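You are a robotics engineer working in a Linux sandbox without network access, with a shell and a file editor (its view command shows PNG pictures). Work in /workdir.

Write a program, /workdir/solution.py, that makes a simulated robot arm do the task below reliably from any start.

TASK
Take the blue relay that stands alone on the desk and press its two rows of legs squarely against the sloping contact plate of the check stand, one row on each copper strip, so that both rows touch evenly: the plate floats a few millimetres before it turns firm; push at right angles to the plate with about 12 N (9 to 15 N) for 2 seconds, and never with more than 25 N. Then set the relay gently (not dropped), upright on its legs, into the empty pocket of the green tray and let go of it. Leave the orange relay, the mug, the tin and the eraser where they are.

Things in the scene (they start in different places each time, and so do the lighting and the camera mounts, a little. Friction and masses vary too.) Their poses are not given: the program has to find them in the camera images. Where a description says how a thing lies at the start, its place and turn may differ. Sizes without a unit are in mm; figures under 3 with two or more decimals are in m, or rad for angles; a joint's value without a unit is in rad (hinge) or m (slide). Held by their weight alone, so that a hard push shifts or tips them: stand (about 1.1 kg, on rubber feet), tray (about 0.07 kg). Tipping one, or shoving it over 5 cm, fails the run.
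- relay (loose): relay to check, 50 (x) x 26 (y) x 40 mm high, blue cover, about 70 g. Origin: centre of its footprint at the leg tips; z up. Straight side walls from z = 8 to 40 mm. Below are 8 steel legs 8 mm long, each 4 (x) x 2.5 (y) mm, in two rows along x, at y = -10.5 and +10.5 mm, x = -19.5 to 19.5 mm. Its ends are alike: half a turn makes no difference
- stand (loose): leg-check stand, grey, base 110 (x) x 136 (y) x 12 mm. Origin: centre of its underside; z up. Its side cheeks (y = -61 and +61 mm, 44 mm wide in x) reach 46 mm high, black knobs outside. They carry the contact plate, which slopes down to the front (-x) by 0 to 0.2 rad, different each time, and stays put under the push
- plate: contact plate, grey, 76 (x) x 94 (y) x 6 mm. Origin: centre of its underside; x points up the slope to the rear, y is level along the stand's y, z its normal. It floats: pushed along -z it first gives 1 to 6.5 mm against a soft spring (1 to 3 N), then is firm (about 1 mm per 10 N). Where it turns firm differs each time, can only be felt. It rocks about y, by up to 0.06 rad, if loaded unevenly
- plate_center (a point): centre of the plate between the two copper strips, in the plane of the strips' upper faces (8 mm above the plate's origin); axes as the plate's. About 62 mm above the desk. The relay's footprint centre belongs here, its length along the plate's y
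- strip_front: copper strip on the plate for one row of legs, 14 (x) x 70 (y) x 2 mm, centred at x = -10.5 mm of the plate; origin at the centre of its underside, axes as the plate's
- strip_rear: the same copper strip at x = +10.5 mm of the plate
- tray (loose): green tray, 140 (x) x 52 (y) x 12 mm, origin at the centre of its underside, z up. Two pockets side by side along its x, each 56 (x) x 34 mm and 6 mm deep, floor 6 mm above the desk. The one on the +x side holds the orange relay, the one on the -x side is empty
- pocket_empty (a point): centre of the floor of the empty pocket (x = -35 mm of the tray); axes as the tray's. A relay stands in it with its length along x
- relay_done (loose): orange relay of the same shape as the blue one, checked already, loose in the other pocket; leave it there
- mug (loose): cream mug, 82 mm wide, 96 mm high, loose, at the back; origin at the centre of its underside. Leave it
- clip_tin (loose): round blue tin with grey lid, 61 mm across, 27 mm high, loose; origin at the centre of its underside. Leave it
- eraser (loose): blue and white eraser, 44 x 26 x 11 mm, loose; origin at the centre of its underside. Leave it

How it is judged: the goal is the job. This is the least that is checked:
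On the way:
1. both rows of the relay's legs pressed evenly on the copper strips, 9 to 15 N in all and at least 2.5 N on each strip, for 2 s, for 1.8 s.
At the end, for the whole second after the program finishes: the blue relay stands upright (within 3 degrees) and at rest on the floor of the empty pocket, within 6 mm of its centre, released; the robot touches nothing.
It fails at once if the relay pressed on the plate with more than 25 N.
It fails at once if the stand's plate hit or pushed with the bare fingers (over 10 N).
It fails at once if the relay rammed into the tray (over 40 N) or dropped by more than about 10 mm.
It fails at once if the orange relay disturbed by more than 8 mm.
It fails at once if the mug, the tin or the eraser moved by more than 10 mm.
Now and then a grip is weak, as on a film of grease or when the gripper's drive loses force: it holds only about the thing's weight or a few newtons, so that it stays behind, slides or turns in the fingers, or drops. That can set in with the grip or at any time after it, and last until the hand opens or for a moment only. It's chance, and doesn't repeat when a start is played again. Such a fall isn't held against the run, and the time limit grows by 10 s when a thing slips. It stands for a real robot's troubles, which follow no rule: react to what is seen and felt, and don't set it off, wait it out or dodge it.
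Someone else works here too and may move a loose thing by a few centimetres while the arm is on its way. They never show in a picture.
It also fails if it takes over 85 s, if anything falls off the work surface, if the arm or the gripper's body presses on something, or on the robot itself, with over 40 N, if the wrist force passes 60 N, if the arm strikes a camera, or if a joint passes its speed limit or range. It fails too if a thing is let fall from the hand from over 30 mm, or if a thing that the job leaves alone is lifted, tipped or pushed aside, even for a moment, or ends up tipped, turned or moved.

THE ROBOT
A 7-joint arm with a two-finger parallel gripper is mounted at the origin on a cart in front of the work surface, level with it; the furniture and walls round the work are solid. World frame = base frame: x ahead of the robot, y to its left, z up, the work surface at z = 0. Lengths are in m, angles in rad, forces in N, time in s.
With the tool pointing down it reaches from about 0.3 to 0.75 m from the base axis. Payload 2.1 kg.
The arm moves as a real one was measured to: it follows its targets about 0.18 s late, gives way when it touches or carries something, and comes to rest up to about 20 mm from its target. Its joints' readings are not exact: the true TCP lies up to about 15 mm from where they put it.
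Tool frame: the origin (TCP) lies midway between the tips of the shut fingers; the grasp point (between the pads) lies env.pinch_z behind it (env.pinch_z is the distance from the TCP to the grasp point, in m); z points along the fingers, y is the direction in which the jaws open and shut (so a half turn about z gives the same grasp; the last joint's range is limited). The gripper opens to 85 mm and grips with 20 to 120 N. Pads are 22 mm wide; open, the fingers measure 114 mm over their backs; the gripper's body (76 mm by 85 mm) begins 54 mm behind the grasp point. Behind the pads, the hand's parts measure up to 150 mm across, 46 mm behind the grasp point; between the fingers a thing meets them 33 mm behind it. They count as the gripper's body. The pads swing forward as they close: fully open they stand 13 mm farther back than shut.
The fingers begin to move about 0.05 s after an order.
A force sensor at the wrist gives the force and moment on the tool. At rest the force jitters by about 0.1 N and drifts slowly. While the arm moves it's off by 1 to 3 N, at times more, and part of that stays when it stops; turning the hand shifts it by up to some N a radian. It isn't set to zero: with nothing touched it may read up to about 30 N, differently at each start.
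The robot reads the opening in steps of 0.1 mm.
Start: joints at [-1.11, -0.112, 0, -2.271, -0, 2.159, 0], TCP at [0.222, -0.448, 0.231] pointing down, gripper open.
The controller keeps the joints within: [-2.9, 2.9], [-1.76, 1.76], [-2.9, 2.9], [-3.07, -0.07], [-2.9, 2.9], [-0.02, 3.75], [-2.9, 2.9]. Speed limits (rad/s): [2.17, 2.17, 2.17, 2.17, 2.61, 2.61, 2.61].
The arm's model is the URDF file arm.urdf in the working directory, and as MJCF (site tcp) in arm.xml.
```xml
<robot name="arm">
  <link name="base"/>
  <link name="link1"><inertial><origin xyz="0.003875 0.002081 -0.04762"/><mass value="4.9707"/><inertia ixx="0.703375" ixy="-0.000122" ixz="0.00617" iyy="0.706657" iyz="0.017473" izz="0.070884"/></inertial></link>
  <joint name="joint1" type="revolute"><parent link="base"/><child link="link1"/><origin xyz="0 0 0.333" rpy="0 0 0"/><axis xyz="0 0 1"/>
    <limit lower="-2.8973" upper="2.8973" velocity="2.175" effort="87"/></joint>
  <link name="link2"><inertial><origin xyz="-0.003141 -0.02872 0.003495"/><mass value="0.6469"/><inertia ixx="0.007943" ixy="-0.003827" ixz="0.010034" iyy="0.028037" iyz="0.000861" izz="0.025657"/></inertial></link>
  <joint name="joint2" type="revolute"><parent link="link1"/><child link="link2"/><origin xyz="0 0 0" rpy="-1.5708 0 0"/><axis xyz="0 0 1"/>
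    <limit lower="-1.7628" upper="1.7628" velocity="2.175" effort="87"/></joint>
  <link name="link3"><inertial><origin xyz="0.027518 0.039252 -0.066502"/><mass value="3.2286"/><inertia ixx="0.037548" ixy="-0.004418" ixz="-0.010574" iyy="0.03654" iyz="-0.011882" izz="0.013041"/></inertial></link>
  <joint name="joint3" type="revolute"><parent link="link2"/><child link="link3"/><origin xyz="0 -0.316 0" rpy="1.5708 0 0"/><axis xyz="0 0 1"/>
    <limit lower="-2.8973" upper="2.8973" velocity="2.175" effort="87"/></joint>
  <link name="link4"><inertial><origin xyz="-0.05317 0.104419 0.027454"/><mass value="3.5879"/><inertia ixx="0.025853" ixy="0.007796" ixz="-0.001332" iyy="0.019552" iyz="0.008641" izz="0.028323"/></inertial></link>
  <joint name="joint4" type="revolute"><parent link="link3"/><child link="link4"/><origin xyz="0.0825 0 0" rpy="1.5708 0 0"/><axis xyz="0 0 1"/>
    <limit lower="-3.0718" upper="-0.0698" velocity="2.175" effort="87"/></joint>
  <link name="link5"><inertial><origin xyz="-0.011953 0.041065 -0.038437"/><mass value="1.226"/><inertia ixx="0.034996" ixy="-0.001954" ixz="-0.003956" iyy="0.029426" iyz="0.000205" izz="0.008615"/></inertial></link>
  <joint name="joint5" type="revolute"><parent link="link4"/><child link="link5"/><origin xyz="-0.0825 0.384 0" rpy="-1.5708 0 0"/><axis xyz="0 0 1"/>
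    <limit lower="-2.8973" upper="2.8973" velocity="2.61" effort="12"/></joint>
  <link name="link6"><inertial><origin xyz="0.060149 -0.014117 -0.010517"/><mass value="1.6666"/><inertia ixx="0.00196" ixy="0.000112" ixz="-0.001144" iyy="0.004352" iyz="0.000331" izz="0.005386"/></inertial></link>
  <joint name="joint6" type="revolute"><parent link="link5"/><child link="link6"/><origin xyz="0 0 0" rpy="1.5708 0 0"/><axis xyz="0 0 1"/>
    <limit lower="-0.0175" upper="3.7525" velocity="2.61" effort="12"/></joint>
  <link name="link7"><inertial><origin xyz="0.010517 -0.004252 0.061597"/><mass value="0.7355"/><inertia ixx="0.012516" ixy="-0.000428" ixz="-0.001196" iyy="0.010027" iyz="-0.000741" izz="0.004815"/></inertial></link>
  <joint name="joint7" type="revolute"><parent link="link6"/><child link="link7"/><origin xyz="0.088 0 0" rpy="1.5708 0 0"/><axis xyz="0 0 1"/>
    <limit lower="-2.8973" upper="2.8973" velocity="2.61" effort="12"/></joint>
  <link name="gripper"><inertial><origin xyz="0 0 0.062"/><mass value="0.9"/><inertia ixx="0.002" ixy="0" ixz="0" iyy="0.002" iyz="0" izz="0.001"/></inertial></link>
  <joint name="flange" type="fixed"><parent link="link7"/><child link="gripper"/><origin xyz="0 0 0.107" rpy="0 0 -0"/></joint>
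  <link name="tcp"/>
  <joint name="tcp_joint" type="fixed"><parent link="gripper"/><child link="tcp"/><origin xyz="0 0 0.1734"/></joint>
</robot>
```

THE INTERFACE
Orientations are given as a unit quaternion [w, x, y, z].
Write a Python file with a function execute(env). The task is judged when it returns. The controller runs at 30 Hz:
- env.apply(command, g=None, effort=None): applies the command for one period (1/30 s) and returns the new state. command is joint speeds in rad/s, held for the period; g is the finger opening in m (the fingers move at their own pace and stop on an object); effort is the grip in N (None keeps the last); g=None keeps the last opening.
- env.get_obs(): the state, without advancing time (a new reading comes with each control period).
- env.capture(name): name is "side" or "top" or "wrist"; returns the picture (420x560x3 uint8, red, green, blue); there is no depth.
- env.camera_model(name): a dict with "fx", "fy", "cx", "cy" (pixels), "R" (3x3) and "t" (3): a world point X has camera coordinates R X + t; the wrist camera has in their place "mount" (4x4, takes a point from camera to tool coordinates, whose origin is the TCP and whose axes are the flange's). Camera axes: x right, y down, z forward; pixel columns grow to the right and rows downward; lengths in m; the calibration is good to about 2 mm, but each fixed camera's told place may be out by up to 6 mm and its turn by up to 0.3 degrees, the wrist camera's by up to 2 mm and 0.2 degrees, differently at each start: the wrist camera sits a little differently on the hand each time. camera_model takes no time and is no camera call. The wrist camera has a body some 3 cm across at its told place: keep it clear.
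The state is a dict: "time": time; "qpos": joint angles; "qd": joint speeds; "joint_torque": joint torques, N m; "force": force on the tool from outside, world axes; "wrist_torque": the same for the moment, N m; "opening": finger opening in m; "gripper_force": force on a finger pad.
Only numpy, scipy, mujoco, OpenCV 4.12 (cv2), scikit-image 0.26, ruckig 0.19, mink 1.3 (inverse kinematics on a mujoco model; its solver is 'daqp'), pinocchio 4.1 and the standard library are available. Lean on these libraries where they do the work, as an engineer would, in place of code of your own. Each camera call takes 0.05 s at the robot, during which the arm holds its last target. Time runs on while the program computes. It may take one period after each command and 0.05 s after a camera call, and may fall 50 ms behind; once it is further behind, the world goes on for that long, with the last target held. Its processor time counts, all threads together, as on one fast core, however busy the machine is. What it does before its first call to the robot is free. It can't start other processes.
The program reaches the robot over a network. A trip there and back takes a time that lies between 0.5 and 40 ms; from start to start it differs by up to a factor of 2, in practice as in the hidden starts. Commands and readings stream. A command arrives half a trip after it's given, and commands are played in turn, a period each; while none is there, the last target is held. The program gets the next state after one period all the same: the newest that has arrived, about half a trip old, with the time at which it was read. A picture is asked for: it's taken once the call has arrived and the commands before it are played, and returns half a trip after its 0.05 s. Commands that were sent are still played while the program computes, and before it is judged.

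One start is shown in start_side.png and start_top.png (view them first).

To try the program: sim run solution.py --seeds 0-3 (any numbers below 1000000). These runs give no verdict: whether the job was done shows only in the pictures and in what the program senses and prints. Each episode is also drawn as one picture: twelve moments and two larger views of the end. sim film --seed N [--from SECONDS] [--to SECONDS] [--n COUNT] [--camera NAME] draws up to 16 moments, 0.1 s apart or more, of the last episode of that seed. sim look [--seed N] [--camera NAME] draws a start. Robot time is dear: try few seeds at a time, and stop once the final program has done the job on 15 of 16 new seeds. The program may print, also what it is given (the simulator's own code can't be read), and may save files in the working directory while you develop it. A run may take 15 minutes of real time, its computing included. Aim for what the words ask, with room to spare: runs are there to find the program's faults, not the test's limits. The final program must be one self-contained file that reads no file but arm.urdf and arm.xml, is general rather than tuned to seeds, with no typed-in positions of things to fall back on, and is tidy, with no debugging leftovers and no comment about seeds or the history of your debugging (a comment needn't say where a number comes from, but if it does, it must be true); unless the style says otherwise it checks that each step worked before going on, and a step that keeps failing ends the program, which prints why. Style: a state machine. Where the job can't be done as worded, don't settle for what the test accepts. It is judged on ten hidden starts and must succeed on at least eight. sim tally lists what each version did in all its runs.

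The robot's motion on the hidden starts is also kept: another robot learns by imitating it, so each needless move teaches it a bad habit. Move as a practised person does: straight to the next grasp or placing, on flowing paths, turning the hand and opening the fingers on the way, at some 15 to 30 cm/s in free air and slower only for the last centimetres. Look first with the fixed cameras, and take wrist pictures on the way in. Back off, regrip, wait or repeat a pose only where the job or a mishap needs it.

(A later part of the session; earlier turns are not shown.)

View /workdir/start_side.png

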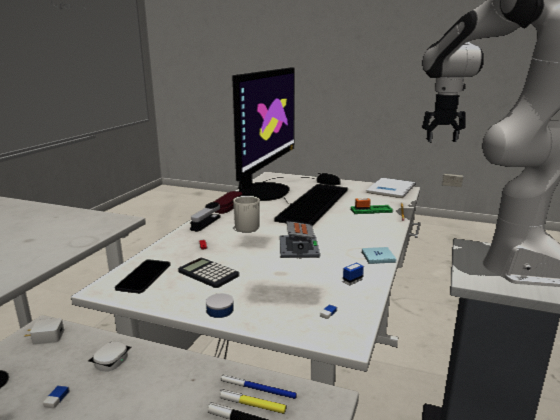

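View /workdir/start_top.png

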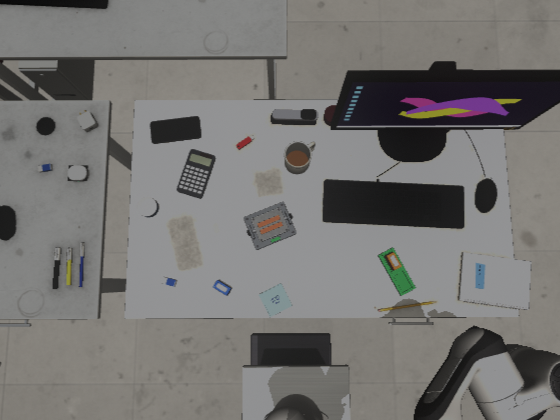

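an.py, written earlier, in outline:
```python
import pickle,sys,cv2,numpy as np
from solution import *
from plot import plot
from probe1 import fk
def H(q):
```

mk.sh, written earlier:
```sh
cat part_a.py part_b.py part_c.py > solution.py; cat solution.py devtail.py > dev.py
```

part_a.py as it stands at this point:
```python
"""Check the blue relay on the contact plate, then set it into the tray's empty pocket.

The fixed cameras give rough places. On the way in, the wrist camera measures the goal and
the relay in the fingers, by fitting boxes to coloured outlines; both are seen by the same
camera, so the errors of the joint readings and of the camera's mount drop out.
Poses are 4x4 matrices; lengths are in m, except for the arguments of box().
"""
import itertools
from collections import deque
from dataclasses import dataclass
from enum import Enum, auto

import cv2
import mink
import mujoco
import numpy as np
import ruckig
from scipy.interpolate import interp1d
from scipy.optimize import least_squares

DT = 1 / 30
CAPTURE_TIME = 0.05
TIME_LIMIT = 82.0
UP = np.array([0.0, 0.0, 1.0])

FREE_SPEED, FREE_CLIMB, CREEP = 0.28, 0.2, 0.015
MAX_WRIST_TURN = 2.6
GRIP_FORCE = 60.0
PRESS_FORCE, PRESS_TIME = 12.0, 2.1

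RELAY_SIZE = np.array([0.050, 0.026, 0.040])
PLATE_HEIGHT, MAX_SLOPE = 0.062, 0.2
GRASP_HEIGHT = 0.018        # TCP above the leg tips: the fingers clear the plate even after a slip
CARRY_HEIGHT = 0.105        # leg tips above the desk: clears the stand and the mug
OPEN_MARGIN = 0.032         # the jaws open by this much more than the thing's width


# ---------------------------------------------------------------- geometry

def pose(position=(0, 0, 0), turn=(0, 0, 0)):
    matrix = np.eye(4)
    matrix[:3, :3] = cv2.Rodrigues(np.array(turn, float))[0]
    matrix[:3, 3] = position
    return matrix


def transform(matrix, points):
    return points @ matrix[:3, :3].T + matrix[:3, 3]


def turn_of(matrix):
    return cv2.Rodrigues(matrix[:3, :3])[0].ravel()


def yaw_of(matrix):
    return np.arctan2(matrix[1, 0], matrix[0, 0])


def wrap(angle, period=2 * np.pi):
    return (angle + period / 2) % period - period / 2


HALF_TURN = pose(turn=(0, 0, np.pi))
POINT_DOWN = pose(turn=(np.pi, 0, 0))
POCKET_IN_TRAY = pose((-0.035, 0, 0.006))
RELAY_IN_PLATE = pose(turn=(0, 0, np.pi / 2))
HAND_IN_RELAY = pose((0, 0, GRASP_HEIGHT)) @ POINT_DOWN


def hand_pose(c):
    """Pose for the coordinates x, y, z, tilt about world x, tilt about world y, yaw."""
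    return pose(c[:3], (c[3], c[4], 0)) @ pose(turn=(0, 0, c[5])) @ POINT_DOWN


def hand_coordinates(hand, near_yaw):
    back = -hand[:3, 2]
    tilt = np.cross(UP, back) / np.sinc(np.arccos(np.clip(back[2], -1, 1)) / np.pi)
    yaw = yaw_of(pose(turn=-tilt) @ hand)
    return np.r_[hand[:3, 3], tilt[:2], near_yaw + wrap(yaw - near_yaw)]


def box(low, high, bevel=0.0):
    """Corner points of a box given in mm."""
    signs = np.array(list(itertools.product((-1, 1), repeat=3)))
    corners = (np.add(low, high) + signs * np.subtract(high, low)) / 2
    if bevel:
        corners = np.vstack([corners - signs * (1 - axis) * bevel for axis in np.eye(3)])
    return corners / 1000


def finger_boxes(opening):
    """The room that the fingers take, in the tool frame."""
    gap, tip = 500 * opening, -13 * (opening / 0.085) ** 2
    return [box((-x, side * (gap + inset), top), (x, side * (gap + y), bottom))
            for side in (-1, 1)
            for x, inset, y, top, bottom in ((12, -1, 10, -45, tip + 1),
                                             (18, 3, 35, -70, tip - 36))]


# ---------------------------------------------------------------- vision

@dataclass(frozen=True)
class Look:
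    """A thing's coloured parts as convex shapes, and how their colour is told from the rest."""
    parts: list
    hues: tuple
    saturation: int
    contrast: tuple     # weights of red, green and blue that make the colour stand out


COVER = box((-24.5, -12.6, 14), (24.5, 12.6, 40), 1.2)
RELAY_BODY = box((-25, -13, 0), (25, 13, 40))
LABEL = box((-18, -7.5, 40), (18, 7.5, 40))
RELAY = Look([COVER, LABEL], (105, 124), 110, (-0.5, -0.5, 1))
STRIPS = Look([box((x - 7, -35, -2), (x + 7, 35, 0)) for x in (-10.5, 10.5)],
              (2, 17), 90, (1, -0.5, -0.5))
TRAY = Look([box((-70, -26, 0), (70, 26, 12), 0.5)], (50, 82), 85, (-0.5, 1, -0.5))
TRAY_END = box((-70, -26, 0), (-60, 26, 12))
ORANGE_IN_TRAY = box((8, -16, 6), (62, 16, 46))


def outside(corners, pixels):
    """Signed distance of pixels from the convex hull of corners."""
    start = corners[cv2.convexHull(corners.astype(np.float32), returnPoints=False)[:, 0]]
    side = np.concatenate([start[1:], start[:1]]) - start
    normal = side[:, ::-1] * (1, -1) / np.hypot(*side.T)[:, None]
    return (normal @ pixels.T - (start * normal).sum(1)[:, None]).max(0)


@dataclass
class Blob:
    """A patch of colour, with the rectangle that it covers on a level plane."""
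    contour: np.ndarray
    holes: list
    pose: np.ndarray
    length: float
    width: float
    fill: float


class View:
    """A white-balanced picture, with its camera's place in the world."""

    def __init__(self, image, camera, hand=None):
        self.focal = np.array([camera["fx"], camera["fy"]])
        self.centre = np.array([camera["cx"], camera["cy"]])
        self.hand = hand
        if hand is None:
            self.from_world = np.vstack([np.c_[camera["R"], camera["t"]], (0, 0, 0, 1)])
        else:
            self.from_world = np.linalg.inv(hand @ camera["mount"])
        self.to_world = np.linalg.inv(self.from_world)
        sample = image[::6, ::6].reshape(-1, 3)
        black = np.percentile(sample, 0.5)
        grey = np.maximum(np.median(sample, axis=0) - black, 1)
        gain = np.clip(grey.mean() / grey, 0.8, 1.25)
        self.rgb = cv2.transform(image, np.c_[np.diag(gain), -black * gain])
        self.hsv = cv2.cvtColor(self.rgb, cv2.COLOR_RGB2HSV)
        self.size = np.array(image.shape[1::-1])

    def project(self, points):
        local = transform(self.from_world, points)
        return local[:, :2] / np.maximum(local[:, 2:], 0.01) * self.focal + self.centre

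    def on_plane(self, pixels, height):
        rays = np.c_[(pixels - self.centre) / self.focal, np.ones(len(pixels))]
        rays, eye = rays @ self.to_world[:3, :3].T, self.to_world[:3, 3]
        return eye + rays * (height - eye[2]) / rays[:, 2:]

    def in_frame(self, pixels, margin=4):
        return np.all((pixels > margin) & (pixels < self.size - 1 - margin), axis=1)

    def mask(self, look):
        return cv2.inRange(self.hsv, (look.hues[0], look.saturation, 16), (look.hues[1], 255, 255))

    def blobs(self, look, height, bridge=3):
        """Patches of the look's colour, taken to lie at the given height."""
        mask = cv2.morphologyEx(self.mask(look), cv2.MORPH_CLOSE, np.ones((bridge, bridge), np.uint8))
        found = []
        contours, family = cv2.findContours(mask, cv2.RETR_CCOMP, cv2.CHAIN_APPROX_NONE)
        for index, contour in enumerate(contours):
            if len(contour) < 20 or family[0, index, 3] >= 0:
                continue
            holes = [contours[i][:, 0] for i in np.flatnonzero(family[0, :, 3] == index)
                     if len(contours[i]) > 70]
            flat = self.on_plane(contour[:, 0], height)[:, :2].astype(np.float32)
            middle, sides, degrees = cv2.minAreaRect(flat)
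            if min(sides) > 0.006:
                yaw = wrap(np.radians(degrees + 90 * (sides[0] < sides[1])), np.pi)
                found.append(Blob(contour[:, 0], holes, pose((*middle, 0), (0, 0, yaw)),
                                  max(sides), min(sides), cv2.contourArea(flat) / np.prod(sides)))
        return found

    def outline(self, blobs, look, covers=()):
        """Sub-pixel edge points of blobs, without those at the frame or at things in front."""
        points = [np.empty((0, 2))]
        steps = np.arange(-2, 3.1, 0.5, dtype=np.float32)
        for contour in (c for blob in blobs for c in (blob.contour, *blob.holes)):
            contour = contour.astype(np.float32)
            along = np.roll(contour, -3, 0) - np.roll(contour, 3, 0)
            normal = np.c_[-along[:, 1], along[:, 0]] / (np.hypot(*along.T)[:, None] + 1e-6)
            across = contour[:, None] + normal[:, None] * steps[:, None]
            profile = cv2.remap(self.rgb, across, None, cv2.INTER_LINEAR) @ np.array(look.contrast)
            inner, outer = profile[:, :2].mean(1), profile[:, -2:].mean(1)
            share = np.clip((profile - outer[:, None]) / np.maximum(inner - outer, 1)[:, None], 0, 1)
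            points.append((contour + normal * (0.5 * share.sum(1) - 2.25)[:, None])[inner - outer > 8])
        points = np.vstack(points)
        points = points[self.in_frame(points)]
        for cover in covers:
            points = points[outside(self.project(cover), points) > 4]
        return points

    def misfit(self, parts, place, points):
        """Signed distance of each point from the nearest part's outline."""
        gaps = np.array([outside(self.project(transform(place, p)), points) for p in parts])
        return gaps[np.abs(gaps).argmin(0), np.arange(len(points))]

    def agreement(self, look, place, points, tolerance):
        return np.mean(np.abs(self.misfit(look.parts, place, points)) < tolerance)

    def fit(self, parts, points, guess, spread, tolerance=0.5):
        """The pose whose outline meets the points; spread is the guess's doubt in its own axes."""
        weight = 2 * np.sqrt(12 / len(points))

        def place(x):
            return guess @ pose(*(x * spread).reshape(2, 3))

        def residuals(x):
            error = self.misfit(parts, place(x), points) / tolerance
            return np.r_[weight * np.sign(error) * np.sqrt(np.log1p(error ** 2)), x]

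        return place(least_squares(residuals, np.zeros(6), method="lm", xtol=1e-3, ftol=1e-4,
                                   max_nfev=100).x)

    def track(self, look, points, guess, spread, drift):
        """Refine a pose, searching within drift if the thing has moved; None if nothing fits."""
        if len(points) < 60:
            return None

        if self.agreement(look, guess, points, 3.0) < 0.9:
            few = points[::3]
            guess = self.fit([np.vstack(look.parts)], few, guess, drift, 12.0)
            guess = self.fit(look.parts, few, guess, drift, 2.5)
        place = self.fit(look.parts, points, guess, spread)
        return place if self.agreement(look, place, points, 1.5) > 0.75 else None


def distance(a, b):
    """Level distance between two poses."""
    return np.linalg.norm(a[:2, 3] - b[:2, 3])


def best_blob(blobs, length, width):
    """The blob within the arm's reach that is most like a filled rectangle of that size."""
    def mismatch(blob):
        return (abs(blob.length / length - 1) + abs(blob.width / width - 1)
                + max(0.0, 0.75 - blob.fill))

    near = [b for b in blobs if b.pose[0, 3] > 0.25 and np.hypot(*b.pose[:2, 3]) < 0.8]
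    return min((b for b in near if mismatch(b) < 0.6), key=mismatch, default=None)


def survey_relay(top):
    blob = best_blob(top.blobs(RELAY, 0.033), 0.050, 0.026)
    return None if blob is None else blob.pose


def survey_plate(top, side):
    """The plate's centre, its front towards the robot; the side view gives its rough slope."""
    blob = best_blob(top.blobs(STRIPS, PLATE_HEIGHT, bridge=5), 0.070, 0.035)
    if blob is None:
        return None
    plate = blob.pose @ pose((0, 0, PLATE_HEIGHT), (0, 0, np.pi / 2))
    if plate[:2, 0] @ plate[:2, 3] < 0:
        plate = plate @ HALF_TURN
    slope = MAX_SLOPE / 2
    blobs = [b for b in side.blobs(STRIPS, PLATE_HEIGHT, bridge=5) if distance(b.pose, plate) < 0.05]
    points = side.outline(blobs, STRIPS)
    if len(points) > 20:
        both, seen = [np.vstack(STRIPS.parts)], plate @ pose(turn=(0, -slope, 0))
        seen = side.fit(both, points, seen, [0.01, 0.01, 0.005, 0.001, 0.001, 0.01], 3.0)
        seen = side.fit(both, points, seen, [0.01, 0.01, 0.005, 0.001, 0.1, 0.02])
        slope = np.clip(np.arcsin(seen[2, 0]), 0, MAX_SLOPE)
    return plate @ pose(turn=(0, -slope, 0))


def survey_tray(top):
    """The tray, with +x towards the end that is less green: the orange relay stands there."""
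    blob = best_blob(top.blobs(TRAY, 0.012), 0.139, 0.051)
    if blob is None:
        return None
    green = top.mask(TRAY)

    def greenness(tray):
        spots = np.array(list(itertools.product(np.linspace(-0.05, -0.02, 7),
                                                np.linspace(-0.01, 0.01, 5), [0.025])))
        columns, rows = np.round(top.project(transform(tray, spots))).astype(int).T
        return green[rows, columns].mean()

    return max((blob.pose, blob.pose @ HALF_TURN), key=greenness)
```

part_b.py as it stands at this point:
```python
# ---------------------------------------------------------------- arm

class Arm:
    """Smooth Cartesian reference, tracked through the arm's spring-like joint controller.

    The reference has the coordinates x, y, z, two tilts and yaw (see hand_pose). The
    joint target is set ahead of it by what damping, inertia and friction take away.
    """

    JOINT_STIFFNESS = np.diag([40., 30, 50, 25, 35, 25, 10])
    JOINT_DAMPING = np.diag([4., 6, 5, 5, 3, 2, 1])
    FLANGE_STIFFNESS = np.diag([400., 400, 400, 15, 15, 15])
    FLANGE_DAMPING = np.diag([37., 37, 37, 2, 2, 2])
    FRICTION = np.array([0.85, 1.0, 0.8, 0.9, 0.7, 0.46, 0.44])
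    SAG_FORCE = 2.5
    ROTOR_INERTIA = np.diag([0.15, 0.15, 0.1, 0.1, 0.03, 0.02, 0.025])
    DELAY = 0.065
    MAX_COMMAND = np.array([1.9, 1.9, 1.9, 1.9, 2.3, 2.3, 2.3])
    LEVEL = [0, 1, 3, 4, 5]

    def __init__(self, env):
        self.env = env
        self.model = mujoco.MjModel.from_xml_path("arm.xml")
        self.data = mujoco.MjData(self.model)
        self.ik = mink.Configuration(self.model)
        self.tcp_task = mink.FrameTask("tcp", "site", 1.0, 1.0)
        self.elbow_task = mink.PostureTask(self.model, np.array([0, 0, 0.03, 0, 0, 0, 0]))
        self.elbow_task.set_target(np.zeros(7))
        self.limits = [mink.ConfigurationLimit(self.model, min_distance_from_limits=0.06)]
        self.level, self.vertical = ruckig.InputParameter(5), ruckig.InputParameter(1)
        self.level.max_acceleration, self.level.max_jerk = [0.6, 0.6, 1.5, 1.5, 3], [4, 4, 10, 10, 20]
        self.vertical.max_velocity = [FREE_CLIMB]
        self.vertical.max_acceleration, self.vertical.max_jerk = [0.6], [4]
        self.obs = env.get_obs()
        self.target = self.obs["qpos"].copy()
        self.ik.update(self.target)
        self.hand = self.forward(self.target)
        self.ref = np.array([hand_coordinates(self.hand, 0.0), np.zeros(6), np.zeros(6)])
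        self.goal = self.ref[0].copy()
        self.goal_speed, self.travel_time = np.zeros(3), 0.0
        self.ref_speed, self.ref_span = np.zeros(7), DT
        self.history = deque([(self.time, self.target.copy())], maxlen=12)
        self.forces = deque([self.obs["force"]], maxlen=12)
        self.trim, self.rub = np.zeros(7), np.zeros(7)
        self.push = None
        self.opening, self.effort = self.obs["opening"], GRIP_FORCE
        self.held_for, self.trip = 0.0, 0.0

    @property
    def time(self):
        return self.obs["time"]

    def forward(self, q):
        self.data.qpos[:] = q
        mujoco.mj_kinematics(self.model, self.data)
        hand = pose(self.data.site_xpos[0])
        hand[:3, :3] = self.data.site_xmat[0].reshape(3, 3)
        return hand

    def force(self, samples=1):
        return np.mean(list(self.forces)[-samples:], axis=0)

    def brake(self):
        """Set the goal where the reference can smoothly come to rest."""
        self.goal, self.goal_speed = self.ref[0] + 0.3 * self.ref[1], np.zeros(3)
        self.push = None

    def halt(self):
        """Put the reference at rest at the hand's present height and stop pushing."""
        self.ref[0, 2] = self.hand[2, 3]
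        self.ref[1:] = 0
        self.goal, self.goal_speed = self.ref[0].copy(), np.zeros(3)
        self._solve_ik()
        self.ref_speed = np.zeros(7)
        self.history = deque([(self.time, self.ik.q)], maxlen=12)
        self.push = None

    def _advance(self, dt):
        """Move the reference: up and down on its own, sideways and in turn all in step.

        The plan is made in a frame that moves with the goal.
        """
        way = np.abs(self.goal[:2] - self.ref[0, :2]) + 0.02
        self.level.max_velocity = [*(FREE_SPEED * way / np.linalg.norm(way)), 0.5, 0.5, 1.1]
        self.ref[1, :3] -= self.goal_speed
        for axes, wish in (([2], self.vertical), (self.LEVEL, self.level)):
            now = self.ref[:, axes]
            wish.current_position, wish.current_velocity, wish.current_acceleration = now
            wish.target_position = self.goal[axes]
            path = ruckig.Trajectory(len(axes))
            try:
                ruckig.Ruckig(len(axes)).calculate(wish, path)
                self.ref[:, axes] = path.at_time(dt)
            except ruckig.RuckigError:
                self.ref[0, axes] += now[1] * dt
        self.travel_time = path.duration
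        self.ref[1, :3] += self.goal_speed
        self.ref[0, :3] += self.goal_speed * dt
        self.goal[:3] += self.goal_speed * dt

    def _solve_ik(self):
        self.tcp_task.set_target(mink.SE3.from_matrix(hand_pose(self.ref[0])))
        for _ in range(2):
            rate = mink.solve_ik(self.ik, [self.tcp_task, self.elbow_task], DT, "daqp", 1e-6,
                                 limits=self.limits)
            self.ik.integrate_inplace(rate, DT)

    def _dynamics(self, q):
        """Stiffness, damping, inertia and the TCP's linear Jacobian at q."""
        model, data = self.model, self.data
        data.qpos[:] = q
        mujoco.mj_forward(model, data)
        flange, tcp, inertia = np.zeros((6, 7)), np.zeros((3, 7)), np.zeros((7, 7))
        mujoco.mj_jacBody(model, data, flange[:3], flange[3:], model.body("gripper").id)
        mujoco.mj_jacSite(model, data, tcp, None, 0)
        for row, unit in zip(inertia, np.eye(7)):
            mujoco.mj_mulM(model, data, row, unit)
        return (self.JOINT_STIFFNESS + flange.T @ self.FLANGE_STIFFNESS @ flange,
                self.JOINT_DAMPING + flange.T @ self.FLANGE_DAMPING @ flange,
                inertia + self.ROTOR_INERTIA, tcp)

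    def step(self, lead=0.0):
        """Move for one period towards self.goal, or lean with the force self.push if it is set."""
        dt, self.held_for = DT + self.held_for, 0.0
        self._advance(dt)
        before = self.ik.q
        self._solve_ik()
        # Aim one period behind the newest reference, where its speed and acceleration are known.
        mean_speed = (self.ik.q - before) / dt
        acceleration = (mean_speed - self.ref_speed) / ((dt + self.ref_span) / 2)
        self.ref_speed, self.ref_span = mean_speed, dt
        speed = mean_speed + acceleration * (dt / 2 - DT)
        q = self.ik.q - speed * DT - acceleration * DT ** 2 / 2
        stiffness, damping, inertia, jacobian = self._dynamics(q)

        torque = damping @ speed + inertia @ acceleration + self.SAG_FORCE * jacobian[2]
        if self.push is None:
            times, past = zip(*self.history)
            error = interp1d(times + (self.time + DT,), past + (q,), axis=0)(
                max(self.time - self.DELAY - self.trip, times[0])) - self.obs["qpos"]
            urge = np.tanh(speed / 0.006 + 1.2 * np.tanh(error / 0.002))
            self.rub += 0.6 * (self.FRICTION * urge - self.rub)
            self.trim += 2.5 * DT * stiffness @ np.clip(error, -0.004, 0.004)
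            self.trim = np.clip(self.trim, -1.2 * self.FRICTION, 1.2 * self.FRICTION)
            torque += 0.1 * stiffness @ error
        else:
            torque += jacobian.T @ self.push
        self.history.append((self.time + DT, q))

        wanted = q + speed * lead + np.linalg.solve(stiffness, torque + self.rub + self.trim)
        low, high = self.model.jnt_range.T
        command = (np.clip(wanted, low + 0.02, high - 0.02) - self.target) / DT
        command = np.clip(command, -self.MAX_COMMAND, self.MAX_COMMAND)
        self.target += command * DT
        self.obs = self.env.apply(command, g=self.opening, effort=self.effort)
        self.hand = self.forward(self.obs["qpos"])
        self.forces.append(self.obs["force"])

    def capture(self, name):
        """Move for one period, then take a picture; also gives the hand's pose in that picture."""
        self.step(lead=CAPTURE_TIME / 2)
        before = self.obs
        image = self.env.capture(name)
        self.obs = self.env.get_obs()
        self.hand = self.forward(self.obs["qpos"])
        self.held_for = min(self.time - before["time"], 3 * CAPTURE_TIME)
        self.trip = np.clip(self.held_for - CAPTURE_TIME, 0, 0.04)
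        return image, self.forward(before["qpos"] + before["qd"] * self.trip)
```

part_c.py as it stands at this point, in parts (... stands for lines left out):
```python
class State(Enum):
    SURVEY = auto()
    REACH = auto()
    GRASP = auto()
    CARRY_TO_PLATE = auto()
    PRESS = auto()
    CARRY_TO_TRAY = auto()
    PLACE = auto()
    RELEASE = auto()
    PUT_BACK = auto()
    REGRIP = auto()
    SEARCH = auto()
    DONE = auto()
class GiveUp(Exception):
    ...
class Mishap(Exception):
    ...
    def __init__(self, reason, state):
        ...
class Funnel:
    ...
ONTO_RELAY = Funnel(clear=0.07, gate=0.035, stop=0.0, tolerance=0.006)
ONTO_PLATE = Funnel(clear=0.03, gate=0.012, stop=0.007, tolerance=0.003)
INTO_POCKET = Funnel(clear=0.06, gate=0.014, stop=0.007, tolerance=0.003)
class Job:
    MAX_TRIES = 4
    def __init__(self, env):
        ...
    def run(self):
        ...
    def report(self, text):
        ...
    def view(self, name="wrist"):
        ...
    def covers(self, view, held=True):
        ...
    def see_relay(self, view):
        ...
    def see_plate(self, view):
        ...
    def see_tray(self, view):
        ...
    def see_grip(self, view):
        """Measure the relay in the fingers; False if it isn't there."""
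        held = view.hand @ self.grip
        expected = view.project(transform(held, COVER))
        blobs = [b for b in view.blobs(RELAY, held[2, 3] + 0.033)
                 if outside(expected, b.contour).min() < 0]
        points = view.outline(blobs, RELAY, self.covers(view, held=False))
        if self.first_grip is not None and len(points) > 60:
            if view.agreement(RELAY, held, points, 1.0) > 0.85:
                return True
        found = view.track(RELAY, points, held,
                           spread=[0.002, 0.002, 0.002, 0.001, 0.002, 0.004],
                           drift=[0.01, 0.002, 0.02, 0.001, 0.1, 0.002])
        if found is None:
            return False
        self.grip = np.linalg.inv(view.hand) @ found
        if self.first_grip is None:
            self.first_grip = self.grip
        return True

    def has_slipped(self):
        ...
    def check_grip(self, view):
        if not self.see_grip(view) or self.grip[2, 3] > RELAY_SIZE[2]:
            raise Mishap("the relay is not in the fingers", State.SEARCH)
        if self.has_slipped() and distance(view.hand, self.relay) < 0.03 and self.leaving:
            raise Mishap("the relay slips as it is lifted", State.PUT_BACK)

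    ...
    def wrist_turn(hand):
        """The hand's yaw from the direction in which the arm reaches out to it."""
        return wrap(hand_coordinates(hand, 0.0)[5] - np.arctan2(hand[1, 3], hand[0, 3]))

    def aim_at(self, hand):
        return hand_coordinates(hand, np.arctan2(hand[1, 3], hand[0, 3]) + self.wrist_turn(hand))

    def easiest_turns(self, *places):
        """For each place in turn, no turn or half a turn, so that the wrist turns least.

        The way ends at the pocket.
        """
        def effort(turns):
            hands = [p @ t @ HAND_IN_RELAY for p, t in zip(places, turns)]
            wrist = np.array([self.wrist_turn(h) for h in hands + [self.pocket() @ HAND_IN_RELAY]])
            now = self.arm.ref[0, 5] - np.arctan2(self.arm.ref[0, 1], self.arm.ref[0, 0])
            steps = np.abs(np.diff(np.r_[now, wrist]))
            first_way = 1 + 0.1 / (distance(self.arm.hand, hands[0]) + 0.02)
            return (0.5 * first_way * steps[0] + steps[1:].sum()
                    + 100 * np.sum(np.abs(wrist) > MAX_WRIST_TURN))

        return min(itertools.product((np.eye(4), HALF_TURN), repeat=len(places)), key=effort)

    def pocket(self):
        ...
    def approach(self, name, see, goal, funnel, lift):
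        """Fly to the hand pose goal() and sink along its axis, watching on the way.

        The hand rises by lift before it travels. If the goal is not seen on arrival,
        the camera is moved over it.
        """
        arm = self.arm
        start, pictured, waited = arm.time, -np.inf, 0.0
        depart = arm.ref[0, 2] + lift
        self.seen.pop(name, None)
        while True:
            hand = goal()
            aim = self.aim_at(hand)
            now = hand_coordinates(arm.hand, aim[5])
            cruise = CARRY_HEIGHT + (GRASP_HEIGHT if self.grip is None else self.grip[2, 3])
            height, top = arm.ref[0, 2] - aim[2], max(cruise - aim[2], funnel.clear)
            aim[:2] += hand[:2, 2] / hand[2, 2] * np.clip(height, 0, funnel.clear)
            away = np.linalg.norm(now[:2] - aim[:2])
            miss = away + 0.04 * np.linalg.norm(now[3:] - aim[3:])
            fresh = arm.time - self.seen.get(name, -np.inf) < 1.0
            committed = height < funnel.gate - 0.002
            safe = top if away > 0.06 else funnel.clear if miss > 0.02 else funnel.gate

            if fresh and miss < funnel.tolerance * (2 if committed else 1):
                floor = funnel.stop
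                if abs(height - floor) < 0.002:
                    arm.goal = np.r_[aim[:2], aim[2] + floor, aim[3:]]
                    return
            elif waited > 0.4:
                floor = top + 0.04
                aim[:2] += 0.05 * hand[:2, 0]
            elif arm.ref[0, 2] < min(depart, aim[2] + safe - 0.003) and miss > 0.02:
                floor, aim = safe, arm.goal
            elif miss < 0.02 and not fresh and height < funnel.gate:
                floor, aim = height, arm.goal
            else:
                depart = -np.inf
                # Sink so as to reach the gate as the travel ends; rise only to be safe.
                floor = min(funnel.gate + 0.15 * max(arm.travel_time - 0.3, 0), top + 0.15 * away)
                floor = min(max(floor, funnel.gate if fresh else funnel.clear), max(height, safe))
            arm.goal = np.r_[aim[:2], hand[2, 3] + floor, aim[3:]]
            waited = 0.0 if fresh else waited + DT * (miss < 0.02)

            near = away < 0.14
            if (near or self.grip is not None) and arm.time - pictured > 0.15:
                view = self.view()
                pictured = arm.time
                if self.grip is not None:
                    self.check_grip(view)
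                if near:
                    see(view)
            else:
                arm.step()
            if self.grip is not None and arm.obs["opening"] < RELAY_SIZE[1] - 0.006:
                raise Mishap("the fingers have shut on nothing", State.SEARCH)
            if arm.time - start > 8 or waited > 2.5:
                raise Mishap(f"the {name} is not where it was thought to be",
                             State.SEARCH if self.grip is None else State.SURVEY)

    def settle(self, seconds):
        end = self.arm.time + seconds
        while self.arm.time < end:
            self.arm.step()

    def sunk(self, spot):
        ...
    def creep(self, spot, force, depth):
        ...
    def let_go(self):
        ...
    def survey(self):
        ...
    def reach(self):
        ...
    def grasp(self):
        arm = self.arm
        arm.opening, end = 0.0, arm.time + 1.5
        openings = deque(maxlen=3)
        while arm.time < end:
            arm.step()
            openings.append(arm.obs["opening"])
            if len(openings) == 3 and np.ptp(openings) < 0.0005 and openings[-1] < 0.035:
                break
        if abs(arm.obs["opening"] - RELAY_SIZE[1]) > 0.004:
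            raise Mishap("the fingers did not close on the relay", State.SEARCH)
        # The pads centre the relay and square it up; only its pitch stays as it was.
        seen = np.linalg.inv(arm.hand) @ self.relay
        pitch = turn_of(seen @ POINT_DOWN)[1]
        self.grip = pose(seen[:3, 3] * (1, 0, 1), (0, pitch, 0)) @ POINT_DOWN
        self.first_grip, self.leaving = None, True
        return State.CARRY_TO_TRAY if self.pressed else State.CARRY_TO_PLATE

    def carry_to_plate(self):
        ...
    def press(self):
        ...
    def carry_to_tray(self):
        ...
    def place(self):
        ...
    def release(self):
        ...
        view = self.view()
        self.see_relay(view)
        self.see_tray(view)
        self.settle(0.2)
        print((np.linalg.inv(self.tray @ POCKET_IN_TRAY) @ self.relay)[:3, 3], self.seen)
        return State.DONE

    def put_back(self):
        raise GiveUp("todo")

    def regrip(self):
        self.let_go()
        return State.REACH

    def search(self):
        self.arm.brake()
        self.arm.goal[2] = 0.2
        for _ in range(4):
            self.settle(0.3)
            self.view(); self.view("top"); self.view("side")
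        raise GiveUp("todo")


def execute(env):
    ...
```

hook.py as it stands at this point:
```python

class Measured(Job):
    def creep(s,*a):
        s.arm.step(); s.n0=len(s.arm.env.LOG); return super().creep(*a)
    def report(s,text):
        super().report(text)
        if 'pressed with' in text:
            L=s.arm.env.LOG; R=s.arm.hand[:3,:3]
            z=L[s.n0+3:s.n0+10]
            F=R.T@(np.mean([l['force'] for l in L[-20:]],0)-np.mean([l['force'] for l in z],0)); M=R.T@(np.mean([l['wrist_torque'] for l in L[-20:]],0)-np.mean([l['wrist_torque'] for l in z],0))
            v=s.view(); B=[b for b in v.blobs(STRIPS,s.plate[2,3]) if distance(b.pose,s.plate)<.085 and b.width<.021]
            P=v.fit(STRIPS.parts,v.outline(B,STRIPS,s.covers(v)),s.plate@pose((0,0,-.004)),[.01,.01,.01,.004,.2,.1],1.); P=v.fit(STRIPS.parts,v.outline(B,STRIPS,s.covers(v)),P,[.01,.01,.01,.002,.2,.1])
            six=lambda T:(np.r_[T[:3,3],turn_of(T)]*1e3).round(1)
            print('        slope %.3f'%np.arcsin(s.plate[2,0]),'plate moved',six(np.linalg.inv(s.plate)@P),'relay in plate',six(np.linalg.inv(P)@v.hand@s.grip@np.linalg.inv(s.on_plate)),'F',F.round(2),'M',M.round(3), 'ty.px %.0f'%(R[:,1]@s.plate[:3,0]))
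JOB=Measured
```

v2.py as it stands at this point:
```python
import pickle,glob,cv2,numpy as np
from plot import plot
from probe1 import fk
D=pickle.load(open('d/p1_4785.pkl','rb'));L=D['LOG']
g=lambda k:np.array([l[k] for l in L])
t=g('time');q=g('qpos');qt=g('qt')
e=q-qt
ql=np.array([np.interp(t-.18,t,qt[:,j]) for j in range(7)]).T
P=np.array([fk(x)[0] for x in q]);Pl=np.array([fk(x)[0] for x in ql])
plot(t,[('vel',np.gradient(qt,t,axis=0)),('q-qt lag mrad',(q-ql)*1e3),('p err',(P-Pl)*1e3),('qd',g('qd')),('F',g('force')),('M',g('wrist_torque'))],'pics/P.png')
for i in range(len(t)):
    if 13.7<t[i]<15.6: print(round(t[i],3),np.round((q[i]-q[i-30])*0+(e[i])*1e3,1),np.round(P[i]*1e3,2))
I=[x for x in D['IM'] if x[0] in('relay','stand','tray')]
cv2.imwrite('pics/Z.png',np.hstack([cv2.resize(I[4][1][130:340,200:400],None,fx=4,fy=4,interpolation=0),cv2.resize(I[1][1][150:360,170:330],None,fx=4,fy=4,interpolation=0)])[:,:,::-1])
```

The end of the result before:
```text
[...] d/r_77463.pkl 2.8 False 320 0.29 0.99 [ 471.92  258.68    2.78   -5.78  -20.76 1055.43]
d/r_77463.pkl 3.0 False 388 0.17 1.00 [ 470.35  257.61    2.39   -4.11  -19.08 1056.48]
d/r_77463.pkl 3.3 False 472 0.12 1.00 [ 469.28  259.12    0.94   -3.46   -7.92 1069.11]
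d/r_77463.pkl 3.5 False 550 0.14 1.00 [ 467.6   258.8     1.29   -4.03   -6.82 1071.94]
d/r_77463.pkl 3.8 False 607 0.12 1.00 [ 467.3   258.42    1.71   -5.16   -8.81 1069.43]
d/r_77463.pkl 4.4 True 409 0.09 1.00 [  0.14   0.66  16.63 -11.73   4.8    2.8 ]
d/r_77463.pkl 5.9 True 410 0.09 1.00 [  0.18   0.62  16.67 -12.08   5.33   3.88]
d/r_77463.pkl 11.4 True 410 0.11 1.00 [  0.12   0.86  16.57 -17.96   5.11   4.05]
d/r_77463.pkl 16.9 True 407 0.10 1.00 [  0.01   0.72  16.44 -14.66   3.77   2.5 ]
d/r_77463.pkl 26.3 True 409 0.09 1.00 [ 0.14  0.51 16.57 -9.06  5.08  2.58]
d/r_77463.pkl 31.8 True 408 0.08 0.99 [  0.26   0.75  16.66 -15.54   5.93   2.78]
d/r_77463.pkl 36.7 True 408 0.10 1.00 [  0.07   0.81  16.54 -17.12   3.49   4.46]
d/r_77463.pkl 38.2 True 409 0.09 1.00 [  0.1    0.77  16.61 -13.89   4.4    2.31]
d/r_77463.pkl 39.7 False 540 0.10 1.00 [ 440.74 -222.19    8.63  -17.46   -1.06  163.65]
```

```bash
cd /workdir; python3 - <<'E'
def sub(f,a,b,n=1):
    s=open(f).read(); assert a in s,(f,a); open(f,'w').write(s.replace(a,b))
A='part_a.py';B='part_b.py';C='part_c.py'
sub(A,'box((-18, -7.5, 40), (18, 7.5, 40))','box((-17.5, -7.15, 40.2), (17.5, 7.15, 40.2))')
sub(B,'''        self.level.max_velocity = [*(FREE_SPEED * way / np.linalg.norm(way)), 0.5, 0.5, 1.1]
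''','''        self.level.max_velocity = [*(FREE_SPEED * way / np.linalg.norm(way)), 0.5, 0.5, self.yaw_rate]
''')
sub(B,"self.goal_speed, self.travel_time = np.zeros(3), 0.0","self.goal_speed, self.yaw_rate, self.travel_time = np.zeros(3), 1.0, 0.0")
sub(B,'''    def brake(self):''','''    def jolt(self):
        """Change of the force over the last periods, in the tool frame where its offset is steady."""
        return np.linalg.norm(self.tool_forces[-1] - self.tool_forces[0])

    def brake(self):''')
sub(B,"        self.trim, self.rub =",'        self.tool_forces = deque([self.obs["force"] @ self.hand[:3, :3]], maxlen=6)\n        self.trim, self.rub =')
sub(B,'''        self.forces.append(self.obs["force"])
''','''        self.forces.append(self.obs["force"])
        self.tool_forces.append(self.obs["force"] @ self.hand[:3, :3])
''')
sub(C,'''1.0) > 0.85:''','''0.7) > 0.85:''')
sub(C,'spread=[0.002, 0.002, 0.002, 0.001, 0.002, 0.004]','spread=[0.003, 0.003, 0.003, 0.001, 0.02, 0.004]')
sub(C,'''        depart = arm.ref[0, 2] + lift
''','''        depart = arm.ref[0, 2] + lift
        arm.yaw_rate = self.yaw_rate_to(self.aim_at(goal()))
        arm.tool_forces.clear()
''')
sub(C,'''    def easiest_turns(''','''    def yaw_rate_to(self, aim):
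        """A rate of turn that keeps the last joint's speed moderate while the arm swings too."""
        now = self.arm.ref[0]
        turn = aim[5] - now[5]
        swing = np.arctan2(aim[1], aim[0]) - np.arctan2(now[1], now[0])
        return np.clip(1.5 * abs(turn) / (abs(turn - swing) + 1e-3), 1.0, 1.5)

    def easiest_turns(''')
sub(C,'''                floor = min(max(floor, funnel.gate if fresh else funnel.clear), max(height, safe))
''','''                coast = height + 0.2 * min(arm.ref[1, 2], 0)
                floor = min(max(floor, funnel.gate if fresh else funnel.clear), max(coast, safe))
                if not fresh and away > 0.06:
                    # Stop a little short of an unseen goal, so that a correction needs no U-turn.
                    aim[:2] += 0.025 * (now[:2] - aim[:2]) / away
''')
sub(C,"arm.time - pictured > 0.15:","arm.time - pictured > (\n                    0.08 if near and not fresh else 0.15):")
sub(C,'''            if arm.time - start > 8''','''            if arm.jolt() > 12 and arm.ref[1, 2] < 0:
                arm.halt()
                arm.goal[2] += 0.03
                self.settle(0.5)
                raise Mishap(f"something is in the way of the {name}", self.next_leg())
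            if arm.time - start > 8''')
sub(C,'''    def settle(self''','''    def next_leg(self):
        if self.grip is None:
            return State.REACH
        return State.CARRY_TO_TRAY if self.pressed else State.CARRY_TO_PLATE

    def settle(self''')
sub(C,'''        return State.CARRY_TO_TRAY if self.pressed else State.CARRY_TO_PLATE

    def carry_to_plate''','''        return self.next_leg()

    def carry_to_plate''')
sub(C,'''    def put_back(self):
        raise GiveUp("todo")
''','''    def put_back(self):
        """Lower the slipping relay onto the spot self.relay."""
        arm, spot = self.arm, self.relay
        end = arm.time + 4
        while self.sunk(spot) < -0.002 and arm.time < end:
            arm.goal = self.aim_at(spot @ np.linalg.inv(self.grip))
            arm.step()
            self.check_grip(self.view())
        arm.brake()
        return State.REGRIP
''')
sub(C,'''            raise Mishap("the relay slips as it is lifted", State.PUT_BACK)''','''            self.leaving = False
            raise Mishap("the relay slips as it is lifted", State.PUT_BACK)''')
sub(C,'''        if self.has_slipped() and distance(view.hand, self.relay) < 0.03 and self.leaving:''','''        self.leaving = self.leaving and distance(view.hand, self.relay) < 0.03
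        if self.leaving and self.has_slipped():''')
s=open('hook.py').read()
s=s.replace("JOB=Measured",'''    def see_grip(s,v):
        g=s.grip; ok=super().see_grip(v)
        if not ok or np.abs(s.grip-g)[:3,3].max()>.0008 and s.first_grip is not s.grip: print('        %.2f grip'%s.arm.time,ok,(np.r_[s.grip[:3,3],turn_of(s.grip@POINT_DOWN)]*1e3).round(1),'pad force %.0f'%s.arm.obs['gripper_force'],s.arm.obs['opening'])
        return ok
JOB=Measured''')
open('hook.py','w').write(s)
E
sh mk.sh; sim run dev.py --seeds 3-10 | grep -v drawn
```

```text
seed 3: ran (14.95 s, 0.07 s of it while the program computed)
  peaks (forces smoothed over 0.04 s; joint_speed as a share of its limit): {'wrist_N': 11.43, 'joint_speed': 0.35}; upsets: ['relay was moved 25 mm at 0.7 s']
  printed:
      0.0 s  SURVEY
      0.2 s  REACH
      2.3 s  GRASP
      2.7 s  CARRY_TO_PLATE
      5.5 s  PRESS
      9.0 s    pressed with 12.0 N
            slope 0.063 plate moved [-0.7 -0.  -5.8 -0.  -6.2 -0.7] relay in plate [ 1.1 -0.5 -0.2 -0.8  4.7  1.8] F [ -0.07   0.32 -11.77] M [-0.091 -0.094  0.002] ty.px -1
      9.2 s  CARRY_TO_TRAY
     12.0 s  PLACE
     12.6 s    felt True -0.0005193986615261349
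     12.6 s  RELEASE
    [0.0011 0.0008 0.0006] {'relay': 13.3833, 'plate': 5.4167, 'tray': 11.9667}
     13.6 s  done: the relay is checked and stands in the pocket
    d/r_66803.pkl
seed 4: ran (16.43 s)
  peaks (forces smoothed over 0.04 s; joint_speed as a share of its limit): {'wrist_N': 11.33, 'joint_speed': 0.48}
  printed:
      0.0 s  SURVEY
      0.2 s  REACH
      4.3 s  GRASP
      4.6 s  CARRY_TO_PLATE
      6.7 s  PRESS
     10.2 s    pressed with 12.0 N
            slope 0.155 plate moved [ -0.8  -0.4  -5.9  -0.  -19.7   1.1] relay in plate [ 0.9  0.9 -0.4  1.2 18.6 -0.5] F [ -0.08   0.15 -11.92] M [ 0.038 -0.015 -0.002] ty.px 1
     10.4 s  CARRY_TO_TRAY
     13.6 s  PLACE
     14.1 s    felt True -0.001199426574373574
     14.1 s  RELEASE
    [ 0.0002 -0.0008  0.0012] {'relay': 14.9333, 'plate': 6.5833, 'tray': 13.4833}
     15.1 s  done: the relay is checked and stands in the pocket
    d/r_69693.pkl
seed 5: ran (16.22 s, 0.06 s of it while the program computed)
  peaks (forces smoothed over 0.04 s; joint_speed as a share of its limit): {'wrist_N': 11.48, 'joint_speed': 0.34}
  printed:
      0.0 s  SURVEY
      0.2 s  REACH
      3.9 s  GRASP
      4.3 s  CARRY_TO_PLATE
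      6.4 s  PRESS
     10.0 s    pressed with 12.0 N
            slope 0.051 plate moved [-0.9  0.3 -6.2 -0.1 -2.9  2.2] relay in plate [ 1.2 -1.  -0.1 -1.5  1.2 -2.5] F [  0.28  -0.04 -11.81] M [ 0.109 -0.059  0.015] ty.px 1
     10.2 s  CARRY_TO_TRAY
     13.2 s  PLACE
     13.8 s    felt True -0.0012116300778428157
     13.8 s  RELEASE
    [-0.0004 -0.001   0.0011] {'relay': 14.6583, 'plate': 6.2417, 'tray': 13.175}
     14.9 s  done: the relay is checked and stands in the pocket
    d/r_68119.pkl
seed 6: ran (15.32 s, 0.07 s of it while the program computed)
  peaks (forces smoothed over 0.04 s; joint_speed as a share of its limit): {'wrist_N': 11.14, 'joint_speed': 0.58}
  printed:
      0.0 s  SURVEY
      0.2 s  REACH
      2.5 s  GRASP
      2.9 s  CARRY_TO_PLATE
      6.1 s  PRESS
      9.6 s    pressed with 12.0 N
            slope 0.206 plate moved [-0.5 -0.2 -4.7  0.  -1.7 -2.7] relay in plate [ 0.4  0.7  0.1  1.9 -0.3  3.5] F [ -0.12   0.03 -11.64] M [ 0.124 -0.098 -0.009] ty.px 1
      9.8 s  CARRY_TO_TRAY
     12.4 s  PLACE
     12.9 s    felt True -0.0010376012205788325
     12.9 s  RELEASE
    [ 0.0006 -0.0005  0.0011] {'relay': 13.7583, 'plate': 5.9667, 'tray': 12.3417}
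     14.0 s  done: the relay is checked and stands in the pocket
    d/r_36085.pkl
seed 7: ran (15.52 s)
  peaks (forces smoothed over 0.04 s; joint_speed as a share of its limit): {'wrist_N': 11.46, 'joint_speed': 0.6}
  printed:
      0.0 s  SURVEY
      0.2 s  REACH
      2.6 s  GRASP
      2.9 s  CARRY_TO_PLATE
      6.0 s  PRESS
      9.5 s    pressed with 12.0 N
            slope 0.116 plate moved [-0.7 -0.2 -3.  -0.  -8.4  0.5] relay in plate [ 2.   1.1 -0.6  2.4  3.9 -3.8] F [ -0.19  -0.03 -11.89] M [-0.158 -0.12   0.   ] ty.px -1
      9.7 s  CARRY_TO_TRAY
     12.6 s  PLACE
     13.2 s    felt True -0.0007096797570168535
     13.2 s  RELEASE
    [0.0014 0.0009 0.001 ] {'relay': 14.0167, 'plate': 5.925, 'tray': 12.5583}
     14.2 s  done: the relay is checked and stands in the pocket
    d/r_44542.pkl
seed 8: ran (14.37 s)
  peaks (forces smoothed over 0.04 s; joint_speed as a share of its limit): {'wrist_N': 11.62, 'joint_speed': 0.46}; upsets: ['relay was moved 16 mm at 1.1 s']
  printed:
      0.0 s  SURVEY
      0.2 s  REACH
      2.5 s  GRASP
      2.8 s  CARRY_TO_PLATE
      5.6 s  PRESS
      9.2 s    pressed with 12.1 N
            slope 0.227 plate moved [-1.1  0.4 -5.  -0.  -8.9 -6.5] relay in plate [ 2.4 -0.7 -0.4 -0.7  4.9  5.8] F [  0.03   0.4  -11.9 ] M [-0.254 -0.075  0.003] ty.px -1
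      9.4 s  CARRY_TO_TRAY
     11.5 s  PLACE
     12.1 s    felt True -0.0006669000323549568
     12.1 s  RELEASE
    [0.0003 0.0008 0.0013] {'relay': 12.8667, 'plate': 5.6417, 'tray': 11.35}
     13.1 s  done: the relay is checked and stands in the pocket
    d/r_65506.pkl
seed 9: ran (14.9 s)
  peaks (forces smoothed over 0.04 s; joint_speed as a share of its limit): {'wrist_N': 11.25, 'joint_speed': 0.51}; upsets: ['relay was moved 22 mm at 0.9 s']
  printed:
      0.0 s  SURVEY
      0.2 s  REACH
      2.5 s  GRASP
      2.9 s  CARRY_TO_PLATE
      5.8 s  PRESS
      9.3 s    pressed with 12.0 N
            slope 0.186 plate moved [ -0.7   0.1  -3.    0.  -12.9  -0.6] relay in plate [ 1.5 -0.5 -0.3 -0.5  9.2  0.3] F [ -0.1    0.07 -12.  ] M [-0.061 -0.082 -0.001] ty.px -1
      9.5 s  CARRY_TO_TRAY
     12.0 s  PLACE
     12.6 s    felt True -0.0006888100296253373
     12.6 s  RELEASE
    [0.001  0.     0.0008] {'relay': 13.4, 'plate': 5.7083, 'tray': 11.95}
     13.6 s  done: the relay is checked and stands in the pocket
    d/r_69946.pkl
seed 10: ran (14.85 s, 0.05 s of it while the program computed)
  peaks (forces smoothed over 0.04 s; joint_speed as a share of its limit): {'wrist_N': 11.03, 'joint_speed': 0.52}
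  printed:
      0.0 s  SURVEY
      0.2 s  REACH
      2.1 s  GRASP
      2.5 s  CARRY_TO_PLATE
      5.9 s  PRESS
      9.6 s    pressed with 12.0 N
            slope 0.140 plate moved [-0.8  0.2 -7.3 -0.   1.1  0.8] relay in plate [ 1.3 -0.  -0.4 -1.1 -2.6 -2.5] F [ -0.09   0.1  -11.66] M [ 0.116 -0.106  0.   ] ty.px 1
      9.7 s  CARRY_TO_TRAY
     11.9 s  PLACE
     12.5 s    felt True -0.0009710744540341162
     12.5 s  RELEASE
    [ 0.0006 -0.001   0.0013] {'relay': 13.3, 'plate': 5.725, 'tray': 11.7833}
     13.5 s  done: the relay is checked and stands in the pocket
    d/r_55793.pkl
8 run
```

```bash
cd /workdir; mkdir -p keep; cp d/r_* keep/; cat > exp2.py <<'E'

class Exp(Measured):
    def report(s,text):
        super().report(text)
        if 'pressed with' not in text: return
        arm=s.arm; n=s.plate[:3,2]; foot=(hand_pose(arm.ref[0])@s.grip)[:3,3]; h0=hand_pose(arm.ref[0]); s.arm.env.LOG[-1]['sweep']=1
        for a in np.r_[np.linspace(0,.12,75),np.linspace(.12,-.12,150),np.linspace(-.12,0,75)]:
            arm.goal=s.aim_at(pose(foot,a*s.plate[:3,1])@pose(-foot)@h0)
            error = PRESS_FORCE * n - (arm.force(2) - s.force_zero); arm.push -= DT*3*error
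            s.k=getattr(s,'k',0)+1
            s.view() if s.k%10==0 else arm.step()
        raise GiveUp('sweep')
JOB=Exp
E
cat dev.py exp2.py > dev1.py; sim run dev1.py --seeds 4,7,8 | grep -e slope -e pkl -e peaks
cat > t8.py <<'E'
from an import *
out=[]
for f in ('69693','44542','65506'):
    D=pickle.load(open('d/r_%s.pkl'%f,'rb'));L=D['LOG'];i=[k for k,l in enumerate(L) if 'sweep' in l][0];S=L[i:i+300];P=S[0]['plate']
    im=np.full((500,520,3),255,np.uint8);pts=[]
    for l in S:
        r=H(l['qpos'])@l['grip'];z=P[:3,:3].T@r[:3,2];up=r[:3,2]*.191
        pts.append((z[0],(l['wrist_torque']+np.cross(up,l['force']))@P[:3,1]))
    pts=np.array(pts);pts[:,1]-=(np.percentile(pts[:,1],95)+np.percentile(pts[:,1],5))/2
    X=lambda p:(np.c_[260+p[:,0]*2000,250-p[:,1]*1200]).astype(np.int32)
    for v in np.arange(-.2,.21,.05): cv2.line(im,(0,int(250-v*1200)),(520,int(250-v*1200)),(220,)*3)
    for v in np.arange(-.12,.121,.02): cv2.line(im,(int(260+v*2000),0),(int(260+v*2000),500),(220 if abs(v)>.001 else 0,)*3)
    cv2.polylines(im,[X(pts)],False,(0,0,255));q=[]
    for n,img,a,b,k in D['IM']:
        if k<=i:continue
        hand=H(a['qpos']);v=View(img,D['cams']['wrist'],hand);g=L[k-1]['grip'];B=[b for b in v.blobs(STRIPS,P[2,3]) if distance(b.pose,P)<.085 and b.width<.021]
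        e=v.outline(B,STRIPS,[transform(hand,x) for x in finger_boxes(.026)+[transform(g,RELAY_BODY)]])
        T=v.fit(STRIPS.parts,e,P@pose((0,0,-.004)),[.01,.01,.01,.004,.2,.1],1.5);T=v.fit(STRIPS.parts,e,T,[.01,.01,.01,.002,.2,.1])
        q.append(((P[:3,:3].T@(hand@g)[:3,2])[0],(P[:3,:3].T@T[:3,2])[0]*2.5))
    for p in X(np.array(q)): cv2.circle(im,tuple(p.tolist()),3,(255,0,0),-1)
    out.append(im)
cv2.imwrite('pics/P.png',np.hstack(out))
E
python3 t8.py
```

View /workdir/pics/P.png

```text
  peaks (forces smoothed over 0.04 s; joint_speed as a share of its limit): {'wrist_N': 15.39, 'joint_speed': 0.48}
            slope 0.157 plate moved [ -0.8  -0.5  -5.9   0.  -13.5  -2.3] relay in plate [ 0.9  1.  -4.2  1.5 12.2  4.2] F [  0.01   0.1  -11.82] M [0.034 0.002 0.002] ty.px 1
    d/r_69693.pkl
  peaks (forces smoothed over 0.04 s; joint_speed as a share of its limit): {'wrist_N': 15.06, 'joint_speed': 0.34}
            slope 0.116 plate moved [-0.7 -0.2 -3.  -0.  -8.4  0.5] relay in plate [ 2.   1.1 -0.6  2.4  3.9 -3.8] F [ -0.19  -0.03 -11.89] M [-0.158 -0.12   0.   ] ty.px -1
    d/r_44542.pkl
  peaks (forces smoothed over 0.04 s; joint_speed as a share of its limit): {'wrist_N': 15.05, 'joint_speed': 0.41}; upsets: ['relay was moved 16 mm at 1.1 s']
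            slope 0.227 plate moved [-1.1  0.4 -5.  -0.  -8.9 -6.5] relay in plate [ 2.4 -0.7 -0.4 -0.7  4.9  5.8] F [  0.03   0.4  -11.9 ] M [-0.254 -0.075  0.003] ty.px -1
    d/r_65506.pkl
```

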